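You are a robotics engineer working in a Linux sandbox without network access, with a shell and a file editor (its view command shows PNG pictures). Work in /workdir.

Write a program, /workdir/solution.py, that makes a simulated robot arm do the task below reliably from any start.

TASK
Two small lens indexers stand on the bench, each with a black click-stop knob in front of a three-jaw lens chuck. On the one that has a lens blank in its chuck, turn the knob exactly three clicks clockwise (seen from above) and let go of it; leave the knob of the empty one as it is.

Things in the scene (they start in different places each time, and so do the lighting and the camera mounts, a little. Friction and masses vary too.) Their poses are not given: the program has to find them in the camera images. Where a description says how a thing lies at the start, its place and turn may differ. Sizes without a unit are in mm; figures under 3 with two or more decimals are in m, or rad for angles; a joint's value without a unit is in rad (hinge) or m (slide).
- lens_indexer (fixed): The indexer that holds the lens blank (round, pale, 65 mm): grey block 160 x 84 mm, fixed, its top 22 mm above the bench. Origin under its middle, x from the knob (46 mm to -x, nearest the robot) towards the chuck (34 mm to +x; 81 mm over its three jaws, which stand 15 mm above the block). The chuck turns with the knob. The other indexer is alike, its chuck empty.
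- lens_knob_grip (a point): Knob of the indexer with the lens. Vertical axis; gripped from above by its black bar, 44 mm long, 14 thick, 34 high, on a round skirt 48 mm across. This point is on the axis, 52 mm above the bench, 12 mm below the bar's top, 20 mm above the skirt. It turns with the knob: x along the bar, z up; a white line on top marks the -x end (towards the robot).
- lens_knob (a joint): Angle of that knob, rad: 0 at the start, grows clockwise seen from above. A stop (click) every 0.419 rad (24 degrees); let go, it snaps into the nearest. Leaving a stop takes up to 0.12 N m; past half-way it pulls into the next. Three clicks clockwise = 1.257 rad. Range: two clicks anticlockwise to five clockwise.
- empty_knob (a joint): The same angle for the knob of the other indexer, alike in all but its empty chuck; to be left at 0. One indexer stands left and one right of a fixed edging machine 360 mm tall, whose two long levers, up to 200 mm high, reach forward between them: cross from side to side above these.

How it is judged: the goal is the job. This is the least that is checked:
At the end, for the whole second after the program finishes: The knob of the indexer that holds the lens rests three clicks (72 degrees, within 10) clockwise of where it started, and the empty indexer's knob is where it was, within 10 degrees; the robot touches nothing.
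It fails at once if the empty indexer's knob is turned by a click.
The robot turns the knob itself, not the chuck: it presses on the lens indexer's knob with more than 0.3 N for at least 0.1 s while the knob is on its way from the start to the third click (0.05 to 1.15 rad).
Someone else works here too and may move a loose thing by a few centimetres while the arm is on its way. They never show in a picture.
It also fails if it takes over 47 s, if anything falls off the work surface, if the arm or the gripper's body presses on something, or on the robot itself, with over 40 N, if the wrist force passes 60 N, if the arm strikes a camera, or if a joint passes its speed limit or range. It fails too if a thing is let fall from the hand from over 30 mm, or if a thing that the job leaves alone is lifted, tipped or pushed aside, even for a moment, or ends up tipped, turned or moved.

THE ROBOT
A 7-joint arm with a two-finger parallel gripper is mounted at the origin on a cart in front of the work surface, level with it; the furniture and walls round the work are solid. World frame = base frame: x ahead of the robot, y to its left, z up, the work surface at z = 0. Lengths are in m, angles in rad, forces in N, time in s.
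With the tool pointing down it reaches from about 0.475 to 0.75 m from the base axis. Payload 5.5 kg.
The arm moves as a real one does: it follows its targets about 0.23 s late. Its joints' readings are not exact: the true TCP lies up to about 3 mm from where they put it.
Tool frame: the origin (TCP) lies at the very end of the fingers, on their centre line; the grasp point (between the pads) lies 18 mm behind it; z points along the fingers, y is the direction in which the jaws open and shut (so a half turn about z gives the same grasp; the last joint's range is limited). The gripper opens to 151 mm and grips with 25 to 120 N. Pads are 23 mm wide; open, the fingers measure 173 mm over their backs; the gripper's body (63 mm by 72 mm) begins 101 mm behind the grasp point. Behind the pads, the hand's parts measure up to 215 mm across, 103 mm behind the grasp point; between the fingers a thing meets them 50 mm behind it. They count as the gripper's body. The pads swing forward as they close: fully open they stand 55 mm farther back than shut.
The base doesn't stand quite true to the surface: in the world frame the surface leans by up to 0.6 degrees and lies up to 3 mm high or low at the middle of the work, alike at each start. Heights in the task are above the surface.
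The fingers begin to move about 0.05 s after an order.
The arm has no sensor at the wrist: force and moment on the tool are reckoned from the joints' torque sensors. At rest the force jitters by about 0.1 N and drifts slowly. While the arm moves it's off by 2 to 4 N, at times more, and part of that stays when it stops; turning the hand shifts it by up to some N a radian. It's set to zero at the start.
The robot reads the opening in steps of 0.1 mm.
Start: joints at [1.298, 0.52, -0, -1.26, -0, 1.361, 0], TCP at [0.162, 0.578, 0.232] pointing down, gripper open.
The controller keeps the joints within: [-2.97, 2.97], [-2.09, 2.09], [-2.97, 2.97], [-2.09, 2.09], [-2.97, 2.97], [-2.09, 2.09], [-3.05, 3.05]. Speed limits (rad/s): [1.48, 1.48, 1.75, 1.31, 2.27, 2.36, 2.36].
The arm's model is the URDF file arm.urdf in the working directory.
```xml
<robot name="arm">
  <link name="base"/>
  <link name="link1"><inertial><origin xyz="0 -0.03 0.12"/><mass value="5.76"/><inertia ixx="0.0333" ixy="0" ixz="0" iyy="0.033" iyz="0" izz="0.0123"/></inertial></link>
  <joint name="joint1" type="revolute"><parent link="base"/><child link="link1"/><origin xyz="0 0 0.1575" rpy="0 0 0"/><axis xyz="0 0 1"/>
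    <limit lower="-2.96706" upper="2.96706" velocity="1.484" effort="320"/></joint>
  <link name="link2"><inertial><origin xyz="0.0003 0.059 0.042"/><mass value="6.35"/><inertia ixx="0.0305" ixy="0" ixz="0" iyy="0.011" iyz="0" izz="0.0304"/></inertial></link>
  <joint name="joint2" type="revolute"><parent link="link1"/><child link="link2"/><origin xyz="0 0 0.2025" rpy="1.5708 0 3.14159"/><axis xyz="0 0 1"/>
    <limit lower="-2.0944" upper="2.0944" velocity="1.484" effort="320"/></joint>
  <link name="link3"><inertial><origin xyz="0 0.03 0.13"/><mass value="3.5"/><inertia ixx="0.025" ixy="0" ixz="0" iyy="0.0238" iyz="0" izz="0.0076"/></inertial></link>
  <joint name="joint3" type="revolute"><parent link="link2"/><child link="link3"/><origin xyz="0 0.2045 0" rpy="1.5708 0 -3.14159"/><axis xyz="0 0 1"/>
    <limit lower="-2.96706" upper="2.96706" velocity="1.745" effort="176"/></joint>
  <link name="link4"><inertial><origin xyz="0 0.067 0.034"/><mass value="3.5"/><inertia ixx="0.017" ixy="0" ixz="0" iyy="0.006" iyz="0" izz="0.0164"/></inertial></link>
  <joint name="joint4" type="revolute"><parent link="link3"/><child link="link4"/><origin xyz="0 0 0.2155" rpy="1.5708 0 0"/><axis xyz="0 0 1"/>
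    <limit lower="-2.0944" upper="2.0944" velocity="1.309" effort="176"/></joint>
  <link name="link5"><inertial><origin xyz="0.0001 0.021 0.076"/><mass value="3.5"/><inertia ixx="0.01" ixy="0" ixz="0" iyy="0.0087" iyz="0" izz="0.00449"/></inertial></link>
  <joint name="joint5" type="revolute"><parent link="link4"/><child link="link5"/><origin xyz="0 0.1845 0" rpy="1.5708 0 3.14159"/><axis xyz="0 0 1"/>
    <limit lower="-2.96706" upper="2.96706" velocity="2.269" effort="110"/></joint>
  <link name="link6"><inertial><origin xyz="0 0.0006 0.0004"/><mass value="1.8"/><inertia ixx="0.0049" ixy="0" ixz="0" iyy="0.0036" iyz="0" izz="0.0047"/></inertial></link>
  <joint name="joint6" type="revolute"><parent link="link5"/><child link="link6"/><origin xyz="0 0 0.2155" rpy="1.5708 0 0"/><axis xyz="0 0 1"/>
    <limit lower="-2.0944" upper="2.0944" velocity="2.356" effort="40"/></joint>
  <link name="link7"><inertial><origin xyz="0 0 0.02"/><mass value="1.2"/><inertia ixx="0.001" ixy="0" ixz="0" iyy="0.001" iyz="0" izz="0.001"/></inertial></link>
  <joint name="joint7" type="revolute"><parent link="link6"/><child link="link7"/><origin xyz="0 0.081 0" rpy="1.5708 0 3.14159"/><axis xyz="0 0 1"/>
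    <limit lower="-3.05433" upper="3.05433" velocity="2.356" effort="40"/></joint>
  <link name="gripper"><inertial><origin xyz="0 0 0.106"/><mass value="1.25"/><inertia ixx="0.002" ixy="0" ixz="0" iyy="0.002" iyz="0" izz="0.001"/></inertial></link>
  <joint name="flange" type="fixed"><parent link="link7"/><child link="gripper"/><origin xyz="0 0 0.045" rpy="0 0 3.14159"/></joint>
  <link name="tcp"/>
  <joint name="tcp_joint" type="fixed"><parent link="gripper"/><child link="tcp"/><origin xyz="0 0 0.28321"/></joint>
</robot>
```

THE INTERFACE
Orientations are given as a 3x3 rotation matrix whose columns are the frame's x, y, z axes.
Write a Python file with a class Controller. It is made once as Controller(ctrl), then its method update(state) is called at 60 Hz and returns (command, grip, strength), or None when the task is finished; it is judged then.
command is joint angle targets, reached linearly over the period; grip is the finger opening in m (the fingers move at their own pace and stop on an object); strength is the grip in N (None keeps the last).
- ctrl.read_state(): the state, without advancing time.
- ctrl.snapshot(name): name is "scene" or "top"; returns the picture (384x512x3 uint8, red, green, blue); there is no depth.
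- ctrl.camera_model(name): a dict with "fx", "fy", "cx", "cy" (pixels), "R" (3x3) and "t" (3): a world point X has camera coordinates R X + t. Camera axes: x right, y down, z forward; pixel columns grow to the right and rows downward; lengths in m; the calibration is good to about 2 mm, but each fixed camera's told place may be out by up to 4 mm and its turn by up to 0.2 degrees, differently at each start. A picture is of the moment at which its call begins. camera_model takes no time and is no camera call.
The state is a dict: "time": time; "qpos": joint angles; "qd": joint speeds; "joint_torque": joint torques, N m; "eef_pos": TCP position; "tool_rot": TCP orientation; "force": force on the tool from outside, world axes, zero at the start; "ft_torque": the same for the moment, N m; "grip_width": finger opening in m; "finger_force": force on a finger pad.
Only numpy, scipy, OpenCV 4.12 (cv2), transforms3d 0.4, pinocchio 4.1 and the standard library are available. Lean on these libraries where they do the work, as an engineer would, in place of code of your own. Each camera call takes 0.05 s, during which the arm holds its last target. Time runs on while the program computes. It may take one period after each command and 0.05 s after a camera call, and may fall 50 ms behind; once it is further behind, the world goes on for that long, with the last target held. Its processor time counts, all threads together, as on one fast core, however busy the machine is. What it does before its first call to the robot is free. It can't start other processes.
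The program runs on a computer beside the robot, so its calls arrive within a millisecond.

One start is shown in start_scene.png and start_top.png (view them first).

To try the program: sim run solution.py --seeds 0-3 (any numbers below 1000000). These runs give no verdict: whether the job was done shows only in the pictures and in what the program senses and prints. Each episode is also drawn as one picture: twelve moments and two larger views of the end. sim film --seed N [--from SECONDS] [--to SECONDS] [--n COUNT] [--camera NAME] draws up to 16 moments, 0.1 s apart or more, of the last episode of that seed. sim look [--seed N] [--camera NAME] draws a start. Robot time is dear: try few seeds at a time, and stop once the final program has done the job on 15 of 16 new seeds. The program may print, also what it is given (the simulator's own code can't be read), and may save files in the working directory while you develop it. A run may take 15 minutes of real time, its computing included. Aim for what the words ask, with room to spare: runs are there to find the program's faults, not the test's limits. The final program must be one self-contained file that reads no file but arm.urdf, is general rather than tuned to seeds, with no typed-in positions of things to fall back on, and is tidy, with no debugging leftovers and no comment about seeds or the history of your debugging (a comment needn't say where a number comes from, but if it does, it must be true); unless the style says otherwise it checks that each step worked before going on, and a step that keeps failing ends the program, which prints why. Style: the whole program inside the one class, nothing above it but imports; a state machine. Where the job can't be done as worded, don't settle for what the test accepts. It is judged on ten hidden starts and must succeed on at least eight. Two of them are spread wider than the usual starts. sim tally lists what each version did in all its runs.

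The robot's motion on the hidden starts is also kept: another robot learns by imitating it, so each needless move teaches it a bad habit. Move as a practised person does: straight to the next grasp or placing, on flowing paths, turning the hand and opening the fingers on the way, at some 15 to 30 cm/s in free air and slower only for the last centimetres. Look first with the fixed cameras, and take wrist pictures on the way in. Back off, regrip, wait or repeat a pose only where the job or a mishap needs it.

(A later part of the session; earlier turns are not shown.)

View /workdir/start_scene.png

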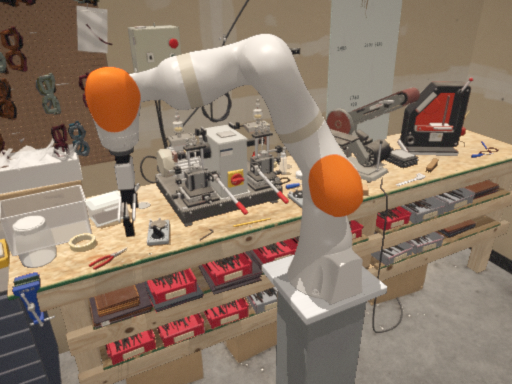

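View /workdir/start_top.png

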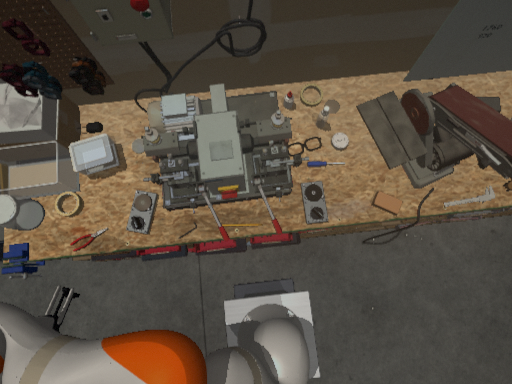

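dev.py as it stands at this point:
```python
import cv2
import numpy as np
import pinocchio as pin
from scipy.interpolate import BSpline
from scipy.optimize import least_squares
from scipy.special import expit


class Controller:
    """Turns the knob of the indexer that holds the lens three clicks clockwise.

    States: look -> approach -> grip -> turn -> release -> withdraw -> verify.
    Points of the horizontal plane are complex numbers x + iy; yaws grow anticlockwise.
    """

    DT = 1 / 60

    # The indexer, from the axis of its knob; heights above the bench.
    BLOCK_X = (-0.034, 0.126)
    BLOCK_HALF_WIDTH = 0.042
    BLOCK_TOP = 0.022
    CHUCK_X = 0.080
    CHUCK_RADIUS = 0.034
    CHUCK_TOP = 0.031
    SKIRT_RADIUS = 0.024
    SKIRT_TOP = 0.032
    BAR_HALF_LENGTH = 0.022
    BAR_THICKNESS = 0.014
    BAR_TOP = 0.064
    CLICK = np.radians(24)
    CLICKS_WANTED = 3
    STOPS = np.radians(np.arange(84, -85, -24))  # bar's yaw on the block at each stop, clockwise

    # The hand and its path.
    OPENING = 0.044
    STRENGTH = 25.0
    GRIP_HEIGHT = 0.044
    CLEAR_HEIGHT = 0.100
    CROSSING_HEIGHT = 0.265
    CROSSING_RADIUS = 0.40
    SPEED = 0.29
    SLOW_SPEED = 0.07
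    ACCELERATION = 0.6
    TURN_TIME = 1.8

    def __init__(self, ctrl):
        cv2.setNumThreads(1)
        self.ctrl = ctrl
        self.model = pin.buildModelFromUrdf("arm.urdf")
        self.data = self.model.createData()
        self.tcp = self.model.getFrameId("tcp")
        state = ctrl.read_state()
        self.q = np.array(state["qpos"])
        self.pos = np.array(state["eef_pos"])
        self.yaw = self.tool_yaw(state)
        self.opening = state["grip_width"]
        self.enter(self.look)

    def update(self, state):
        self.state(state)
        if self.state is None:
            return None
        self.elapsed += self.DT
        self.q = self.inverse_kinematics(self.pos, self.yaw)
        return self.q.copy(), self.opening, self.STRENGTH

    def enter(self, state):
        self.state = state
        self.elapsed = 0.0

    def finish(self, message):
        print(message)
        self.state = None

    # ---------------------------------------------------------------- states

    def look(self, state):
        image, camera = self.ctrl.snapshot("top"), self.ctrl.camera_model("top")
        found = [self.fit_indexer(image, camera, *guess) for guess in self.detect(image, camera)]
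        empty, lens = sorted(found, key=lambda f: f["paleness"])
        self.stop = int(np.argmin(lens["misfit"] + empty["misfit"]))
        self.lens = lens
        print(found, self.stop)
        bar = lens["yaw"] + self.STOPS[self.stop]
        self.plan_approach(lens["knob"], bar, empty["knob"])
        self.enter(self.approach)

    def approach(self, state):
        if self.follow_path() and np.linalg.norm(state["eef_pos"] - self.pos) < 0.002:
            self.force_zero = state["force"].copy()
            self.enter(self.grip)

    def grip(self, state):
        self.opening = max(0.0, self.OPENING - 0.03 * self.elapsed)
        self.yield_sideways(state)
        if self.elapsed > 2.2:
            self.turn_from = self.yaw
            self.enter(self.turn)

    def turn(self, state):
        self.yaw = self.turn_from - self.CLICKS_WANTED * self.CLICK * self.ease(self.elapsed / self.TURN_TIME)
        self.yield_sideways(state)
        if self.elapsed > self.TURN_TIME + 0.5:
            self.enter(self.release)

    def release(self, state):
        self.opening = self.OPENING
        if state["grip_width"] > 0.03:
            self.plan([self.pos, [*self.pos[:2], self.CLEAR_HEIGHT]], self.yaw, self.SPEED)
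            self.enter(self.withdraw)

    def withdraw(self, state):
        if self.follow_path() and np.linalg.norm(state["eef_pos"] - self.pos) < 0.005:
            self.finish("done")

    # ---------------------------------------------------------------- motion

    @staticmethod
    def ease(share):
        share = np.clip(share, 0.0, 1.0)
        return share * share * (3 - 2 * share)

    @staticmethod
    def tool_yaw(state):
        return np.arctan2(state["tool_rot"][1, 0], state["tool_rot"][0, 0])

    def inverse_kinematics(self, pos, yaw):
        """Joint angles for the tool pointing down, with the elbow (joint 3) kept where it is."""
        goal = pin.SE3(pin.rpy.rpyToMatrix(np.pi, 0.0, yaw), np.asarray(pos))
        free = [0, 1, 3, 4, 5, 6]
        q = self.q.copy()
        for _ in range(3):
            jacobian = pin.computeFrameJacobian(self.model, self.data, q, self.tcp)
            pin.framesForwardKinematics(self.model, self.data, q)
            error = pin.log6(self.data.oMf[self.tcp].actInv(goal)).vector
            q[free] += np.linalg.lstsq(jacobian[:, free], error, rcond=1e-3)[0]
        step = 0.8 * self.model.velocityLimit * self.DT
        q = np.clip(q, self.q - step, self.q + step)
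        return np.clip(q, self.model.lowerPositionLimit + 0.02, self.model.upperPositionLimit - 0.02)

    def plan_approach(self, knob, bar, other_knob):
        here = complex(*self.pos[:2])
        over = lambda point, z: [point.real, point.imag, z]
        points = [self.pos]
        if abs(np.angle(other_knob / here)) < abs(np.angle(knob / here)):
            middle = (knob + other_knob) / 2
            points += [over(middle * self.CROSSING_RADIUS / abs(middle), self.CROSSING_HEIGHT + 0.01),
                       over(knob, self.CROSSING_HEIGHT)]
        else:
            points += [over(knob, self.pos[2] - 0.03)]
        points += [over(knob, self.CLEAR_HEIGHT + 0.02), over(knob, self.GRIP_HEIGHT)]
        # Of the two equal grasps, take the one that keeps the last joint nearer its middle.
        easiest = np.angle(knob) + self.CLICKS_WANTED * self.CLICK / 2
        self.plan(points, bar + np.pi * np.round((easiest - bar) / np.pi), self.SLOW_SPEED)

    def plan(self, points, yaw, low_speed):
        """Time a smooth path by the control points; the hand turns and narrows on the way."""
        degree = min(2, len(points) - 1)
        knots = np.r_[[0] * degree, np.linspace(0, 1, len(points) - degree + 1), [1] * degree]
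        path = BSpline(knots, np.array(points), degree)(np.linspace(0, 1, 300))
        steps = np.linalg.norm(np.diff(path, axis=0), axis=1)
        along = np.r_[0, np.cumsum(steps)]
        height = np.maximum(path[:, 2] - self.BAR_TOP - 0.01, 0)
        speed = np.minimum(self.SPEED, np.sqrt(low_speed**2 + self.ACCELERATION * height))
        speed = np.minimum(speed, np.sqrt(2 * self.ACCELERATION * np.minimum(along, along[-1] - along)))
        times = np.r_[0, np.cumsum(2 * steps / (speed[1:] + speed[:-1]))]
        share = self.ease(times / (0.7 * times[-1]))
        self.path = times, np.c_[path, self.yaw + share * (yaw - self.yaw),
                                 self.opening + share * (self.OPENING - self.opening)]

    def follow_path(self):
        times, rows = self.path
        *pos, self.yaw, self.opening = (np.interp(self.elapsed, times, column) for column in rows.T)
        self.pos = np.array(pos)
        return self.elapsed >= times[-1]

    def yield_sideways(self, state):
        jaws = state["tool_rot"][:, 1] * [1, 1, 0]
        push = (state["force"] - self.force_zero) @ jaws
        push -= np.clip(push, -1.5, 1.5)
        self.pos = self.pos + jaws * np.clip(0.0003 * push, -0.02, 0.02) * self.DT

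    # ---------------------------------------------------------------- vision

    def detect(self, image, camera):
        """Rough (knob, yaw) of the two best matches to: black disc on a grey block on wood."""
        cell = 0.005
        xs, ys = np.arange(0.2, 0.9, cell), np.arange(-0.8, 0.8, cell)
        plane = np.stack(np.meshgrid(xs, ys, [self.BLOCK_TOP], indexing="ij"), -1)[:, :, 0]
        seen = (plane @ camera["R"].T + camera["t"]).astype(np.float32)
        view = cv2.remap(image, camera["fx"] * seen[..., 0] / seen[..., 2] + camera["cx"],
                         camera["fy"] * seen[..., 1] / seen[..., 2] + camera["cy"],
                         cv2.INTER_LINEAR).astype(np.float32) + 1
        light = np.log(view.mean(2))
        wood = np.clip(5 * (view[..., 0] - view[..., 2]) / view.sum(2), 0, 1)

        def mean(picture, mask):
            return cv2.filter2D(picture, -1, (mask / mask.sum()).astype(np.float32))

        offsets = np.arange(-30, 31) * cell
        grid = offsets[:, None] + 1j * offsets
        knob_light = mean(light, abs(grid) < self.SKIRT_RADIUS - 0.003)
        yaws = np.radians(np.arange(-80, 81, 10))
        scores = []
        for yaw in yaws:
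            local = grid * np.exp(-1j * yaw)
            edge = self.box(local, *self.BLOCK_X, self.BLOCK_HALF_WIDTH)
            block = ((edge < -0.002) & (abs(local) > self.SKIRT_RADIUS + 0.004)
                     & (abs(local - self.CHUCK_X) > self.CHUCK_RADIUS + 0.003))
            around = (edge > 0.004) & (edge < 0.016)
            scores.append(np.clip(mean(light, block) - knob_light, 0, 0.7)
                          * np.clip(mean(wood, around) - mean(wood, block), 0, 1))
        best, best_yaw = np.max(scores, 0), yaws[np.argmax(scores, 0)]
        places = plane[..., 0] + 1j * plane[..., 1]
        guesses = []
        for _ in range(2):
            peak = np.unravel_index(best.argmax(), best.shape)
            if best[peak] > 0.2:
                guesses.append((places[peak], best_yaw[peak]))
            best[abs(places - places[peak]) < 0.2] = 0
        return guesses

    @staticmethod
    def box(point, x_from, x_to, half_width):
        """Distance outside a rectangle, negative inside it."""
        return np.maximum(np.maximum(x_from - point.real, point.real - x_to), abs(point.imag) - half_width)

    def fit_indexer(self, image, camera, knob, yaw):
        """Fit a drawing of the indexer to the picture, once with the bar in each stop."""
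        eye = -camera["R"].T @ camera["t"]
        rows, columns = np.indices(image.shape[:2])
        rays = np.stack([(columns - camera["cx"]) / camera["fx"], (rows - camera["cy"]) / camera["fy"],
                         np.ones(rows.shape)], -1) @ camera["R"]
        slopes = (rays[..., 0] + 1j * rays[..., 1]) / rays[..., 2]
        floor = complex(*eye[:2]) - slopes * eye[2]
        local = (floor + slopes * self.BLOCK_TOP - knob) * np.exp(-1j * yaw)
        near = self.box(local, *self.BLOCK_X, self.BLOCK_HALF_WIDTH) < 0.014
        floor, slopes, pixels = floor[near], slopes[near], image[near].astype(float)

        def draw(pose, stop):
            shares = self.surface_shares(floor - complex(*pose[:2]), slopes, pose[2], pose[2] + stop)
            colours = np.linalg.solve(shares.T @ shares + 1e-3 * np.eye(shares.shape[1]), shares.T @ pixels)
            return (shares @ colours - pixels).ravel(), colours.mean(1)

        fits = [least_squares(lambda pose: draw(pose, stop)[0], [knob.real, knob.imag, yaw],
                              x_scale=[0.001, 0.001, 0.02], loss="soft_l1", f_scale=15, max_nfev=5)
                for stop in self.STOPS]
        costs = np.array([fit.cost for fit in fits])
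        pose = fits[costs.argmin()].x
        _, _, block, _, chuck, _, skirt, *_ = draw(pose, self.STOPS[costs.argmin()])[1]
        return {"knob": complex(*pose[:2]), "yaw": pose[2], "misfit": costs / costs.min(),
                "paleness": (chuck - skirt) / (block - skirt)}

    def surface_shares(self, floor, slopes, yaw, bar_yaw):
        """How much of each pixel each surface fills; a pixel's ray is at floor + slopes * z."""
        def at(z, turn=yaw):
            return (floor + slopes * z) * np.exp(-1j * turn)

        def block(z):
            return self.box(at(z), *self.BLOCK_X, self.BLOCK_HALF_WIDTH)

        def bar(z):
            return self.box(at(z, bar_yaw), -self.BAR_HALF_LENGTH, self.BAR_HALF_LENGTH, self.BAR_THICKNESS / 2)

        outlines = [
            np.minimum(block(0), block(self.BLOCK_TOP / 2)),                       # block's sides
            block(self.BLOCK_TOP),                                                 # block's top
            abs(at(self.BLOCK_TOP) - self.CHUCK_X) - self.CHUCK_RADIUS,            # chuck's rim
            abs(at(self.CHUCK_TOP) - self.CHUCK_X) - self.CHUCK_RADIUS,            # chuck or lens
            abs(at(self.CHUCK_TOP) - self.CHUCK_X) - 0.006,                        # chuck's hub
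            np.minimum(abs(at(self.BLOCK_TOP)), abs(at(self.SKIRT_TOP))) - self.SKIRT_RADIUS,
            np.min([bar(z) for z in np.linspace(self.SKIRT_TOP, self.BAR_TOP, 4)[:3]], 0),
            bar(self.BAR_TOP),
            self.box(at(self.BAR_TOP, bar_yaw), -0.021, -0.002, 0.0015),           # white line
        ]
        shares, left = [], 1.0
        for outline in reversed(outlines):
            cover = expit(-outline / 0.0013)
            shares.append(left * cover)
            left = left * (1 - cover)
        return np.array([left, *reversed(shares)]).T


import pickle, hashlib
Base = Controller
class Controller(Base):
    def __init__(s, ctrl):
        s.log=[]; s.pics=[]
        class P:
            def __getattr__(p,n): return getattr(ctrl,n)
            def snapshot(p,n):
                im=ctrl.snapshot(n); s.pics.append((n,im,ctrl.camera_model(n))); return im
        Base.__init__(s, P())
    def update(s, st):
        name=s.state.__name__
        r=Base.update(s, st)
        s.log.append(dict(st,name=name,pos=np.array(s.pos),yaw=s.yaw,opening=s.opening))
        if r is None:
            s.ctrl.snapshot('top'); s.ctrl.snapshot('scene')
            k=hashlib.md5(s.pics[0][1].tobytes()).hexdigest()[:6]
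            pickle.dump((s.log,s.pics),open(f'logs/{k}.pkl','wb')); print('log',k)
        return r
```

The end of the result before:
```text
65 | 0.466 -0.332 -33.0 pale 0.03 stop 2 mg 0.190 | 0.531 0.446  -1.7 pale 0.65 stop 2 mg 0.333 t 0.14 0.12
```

```bash
cd /workdir; python - <<'E'
s=open('wrap.txt').read()
s=s.replace("print('log',k)","""print('log',k,'swings',np.round(getattr(s,'swings',0),3))
            for n in dict.fromkeys(l['name'] for l in s.log):
                L=[l for l in s.log if l['name']==n]
                print(' ',n,'%.2f-%.2f'%(L[0]['time'],L[-1]['time']),'F %.1f'%max(l['push'] for l in L),'moved',np.round(1e3*(L[-1]['eef_pos']-L[0]['eef_pos']),1) if n in('grip','turn') else '', 'w %.1f-%.1f ff>%.1f'%(1e3*min(l['grip_width'] for l in L),1e3*max(l['grip_width'] for l in L),min(l['finger_force'] for l in L)) if n=='turn' else '')""").replace("name=name,","name=name,push=np.linalg.norm(st['force']-s.force_zero),")
open('wrap.txt','w').write(s)
E
cat solution.py wrap.txt > dev.py; sim run dev.py --seeds 1-2;  sim run dev.py --seeds 23-23
```

```text
seed 1: ran (8.35 s, 0.32 s of it while the program computed)
  peaks (forces smoothed over 0.04 s; joint_speed as a share of its limit): {'wrist_N': 14.73, 'joint_speed': 0.43}
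  printed:
    Lens indexer: knob at (0.442, 0.390), bar at 77 degrees, 3 clicks to turn.
    Done: every click was felt and the hand is clear of the knob.
    log 3518a2 swings [0.116 0.08  0.18 ]
      look 0.00-0.00 F 0.0 moved  
      approach 0.38-2.90 F 3.3 moved  
      grip 2.92-4.08 F 14.9 moved [ 3.6 -0.7 -4.6] 
      turn 4.10-6.03 F 13.7 moved [ 5.7 -6.3  0.2] w 12.7-12.9 ff>23.3
      release 6.05-6.22 F 7.6 moved  
      withdraw 6.23-6.95 F 7.3 moved  
seed 2: ran (10.12 s, 0.32 s of it while the program computed)
  peaks (forces smoothed over 0.04 s; joint_speed as a share of its limit): {'wrist_N': 17.01, 'joint_speed': 0.51}
  printed:
    Lens indexer: knob at (0.457, -0.233), bar at 43 degrees, 3 clicks to turn.
    Done: every click was felt and the hand is clear of the knob.
    log 72b370 swings [0.116 0.13  0.086]
      look 0.00-0.00 F 0.0 moved  
      approach 0.38-4.92 F 2.2 moved  
      grip 4.93-5.85 F 19.7 moved [-1.4  1.5 -5.1] 
      turn 5.87-7.80 F 11.6 moved [-0.1 -3.6  0.1] w 12.5-12.6 ff>24.4
      release 7.82-7.98 F 7.1 moved  
      withdraw 8.00-8.72 F 5.4 moved  
seed 1 drawn, picture: /workdir/pics/film_15_1.png
seed 2 drawn, picture: /workdir/pics/film_15_2.png
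2 run
seed 23: ran (10.22 s, 0.32 s of it while the program computed)
  peaks (forces smoothed over 0.04 s; joint_speed as a share of its limit): {'wrist_N': 17.01, 'joint_speed': 0.5}
  printed:
    Lens indexer: knob at (0.510, -0.224), bar at 45 degrees, 3 clicks to turn.
    Done: every click was felt and the hand is clear of the knob.
    log dc1a7f swings [0.183 0.154 0.152]
      look 0.00-0.00 F 0.0 moved  
      approach 0.38-4.95 F 2.7 moved  
      grip 4.97-5.95 F 19.1 moved [-1.8  1.7 -4.8] 
      turn 5.97-7.90 F 11.0 moved [-0.7  1.1  0.1] w 12.5-12.7 ff>22.6
      release 7.92-8.08 F 7.6 moved  
      withdraw 8.10-8.82 F 7.8 moved  
seed 23 drawn, picture: /workdir/pics/film_16_23.png
1 run
```

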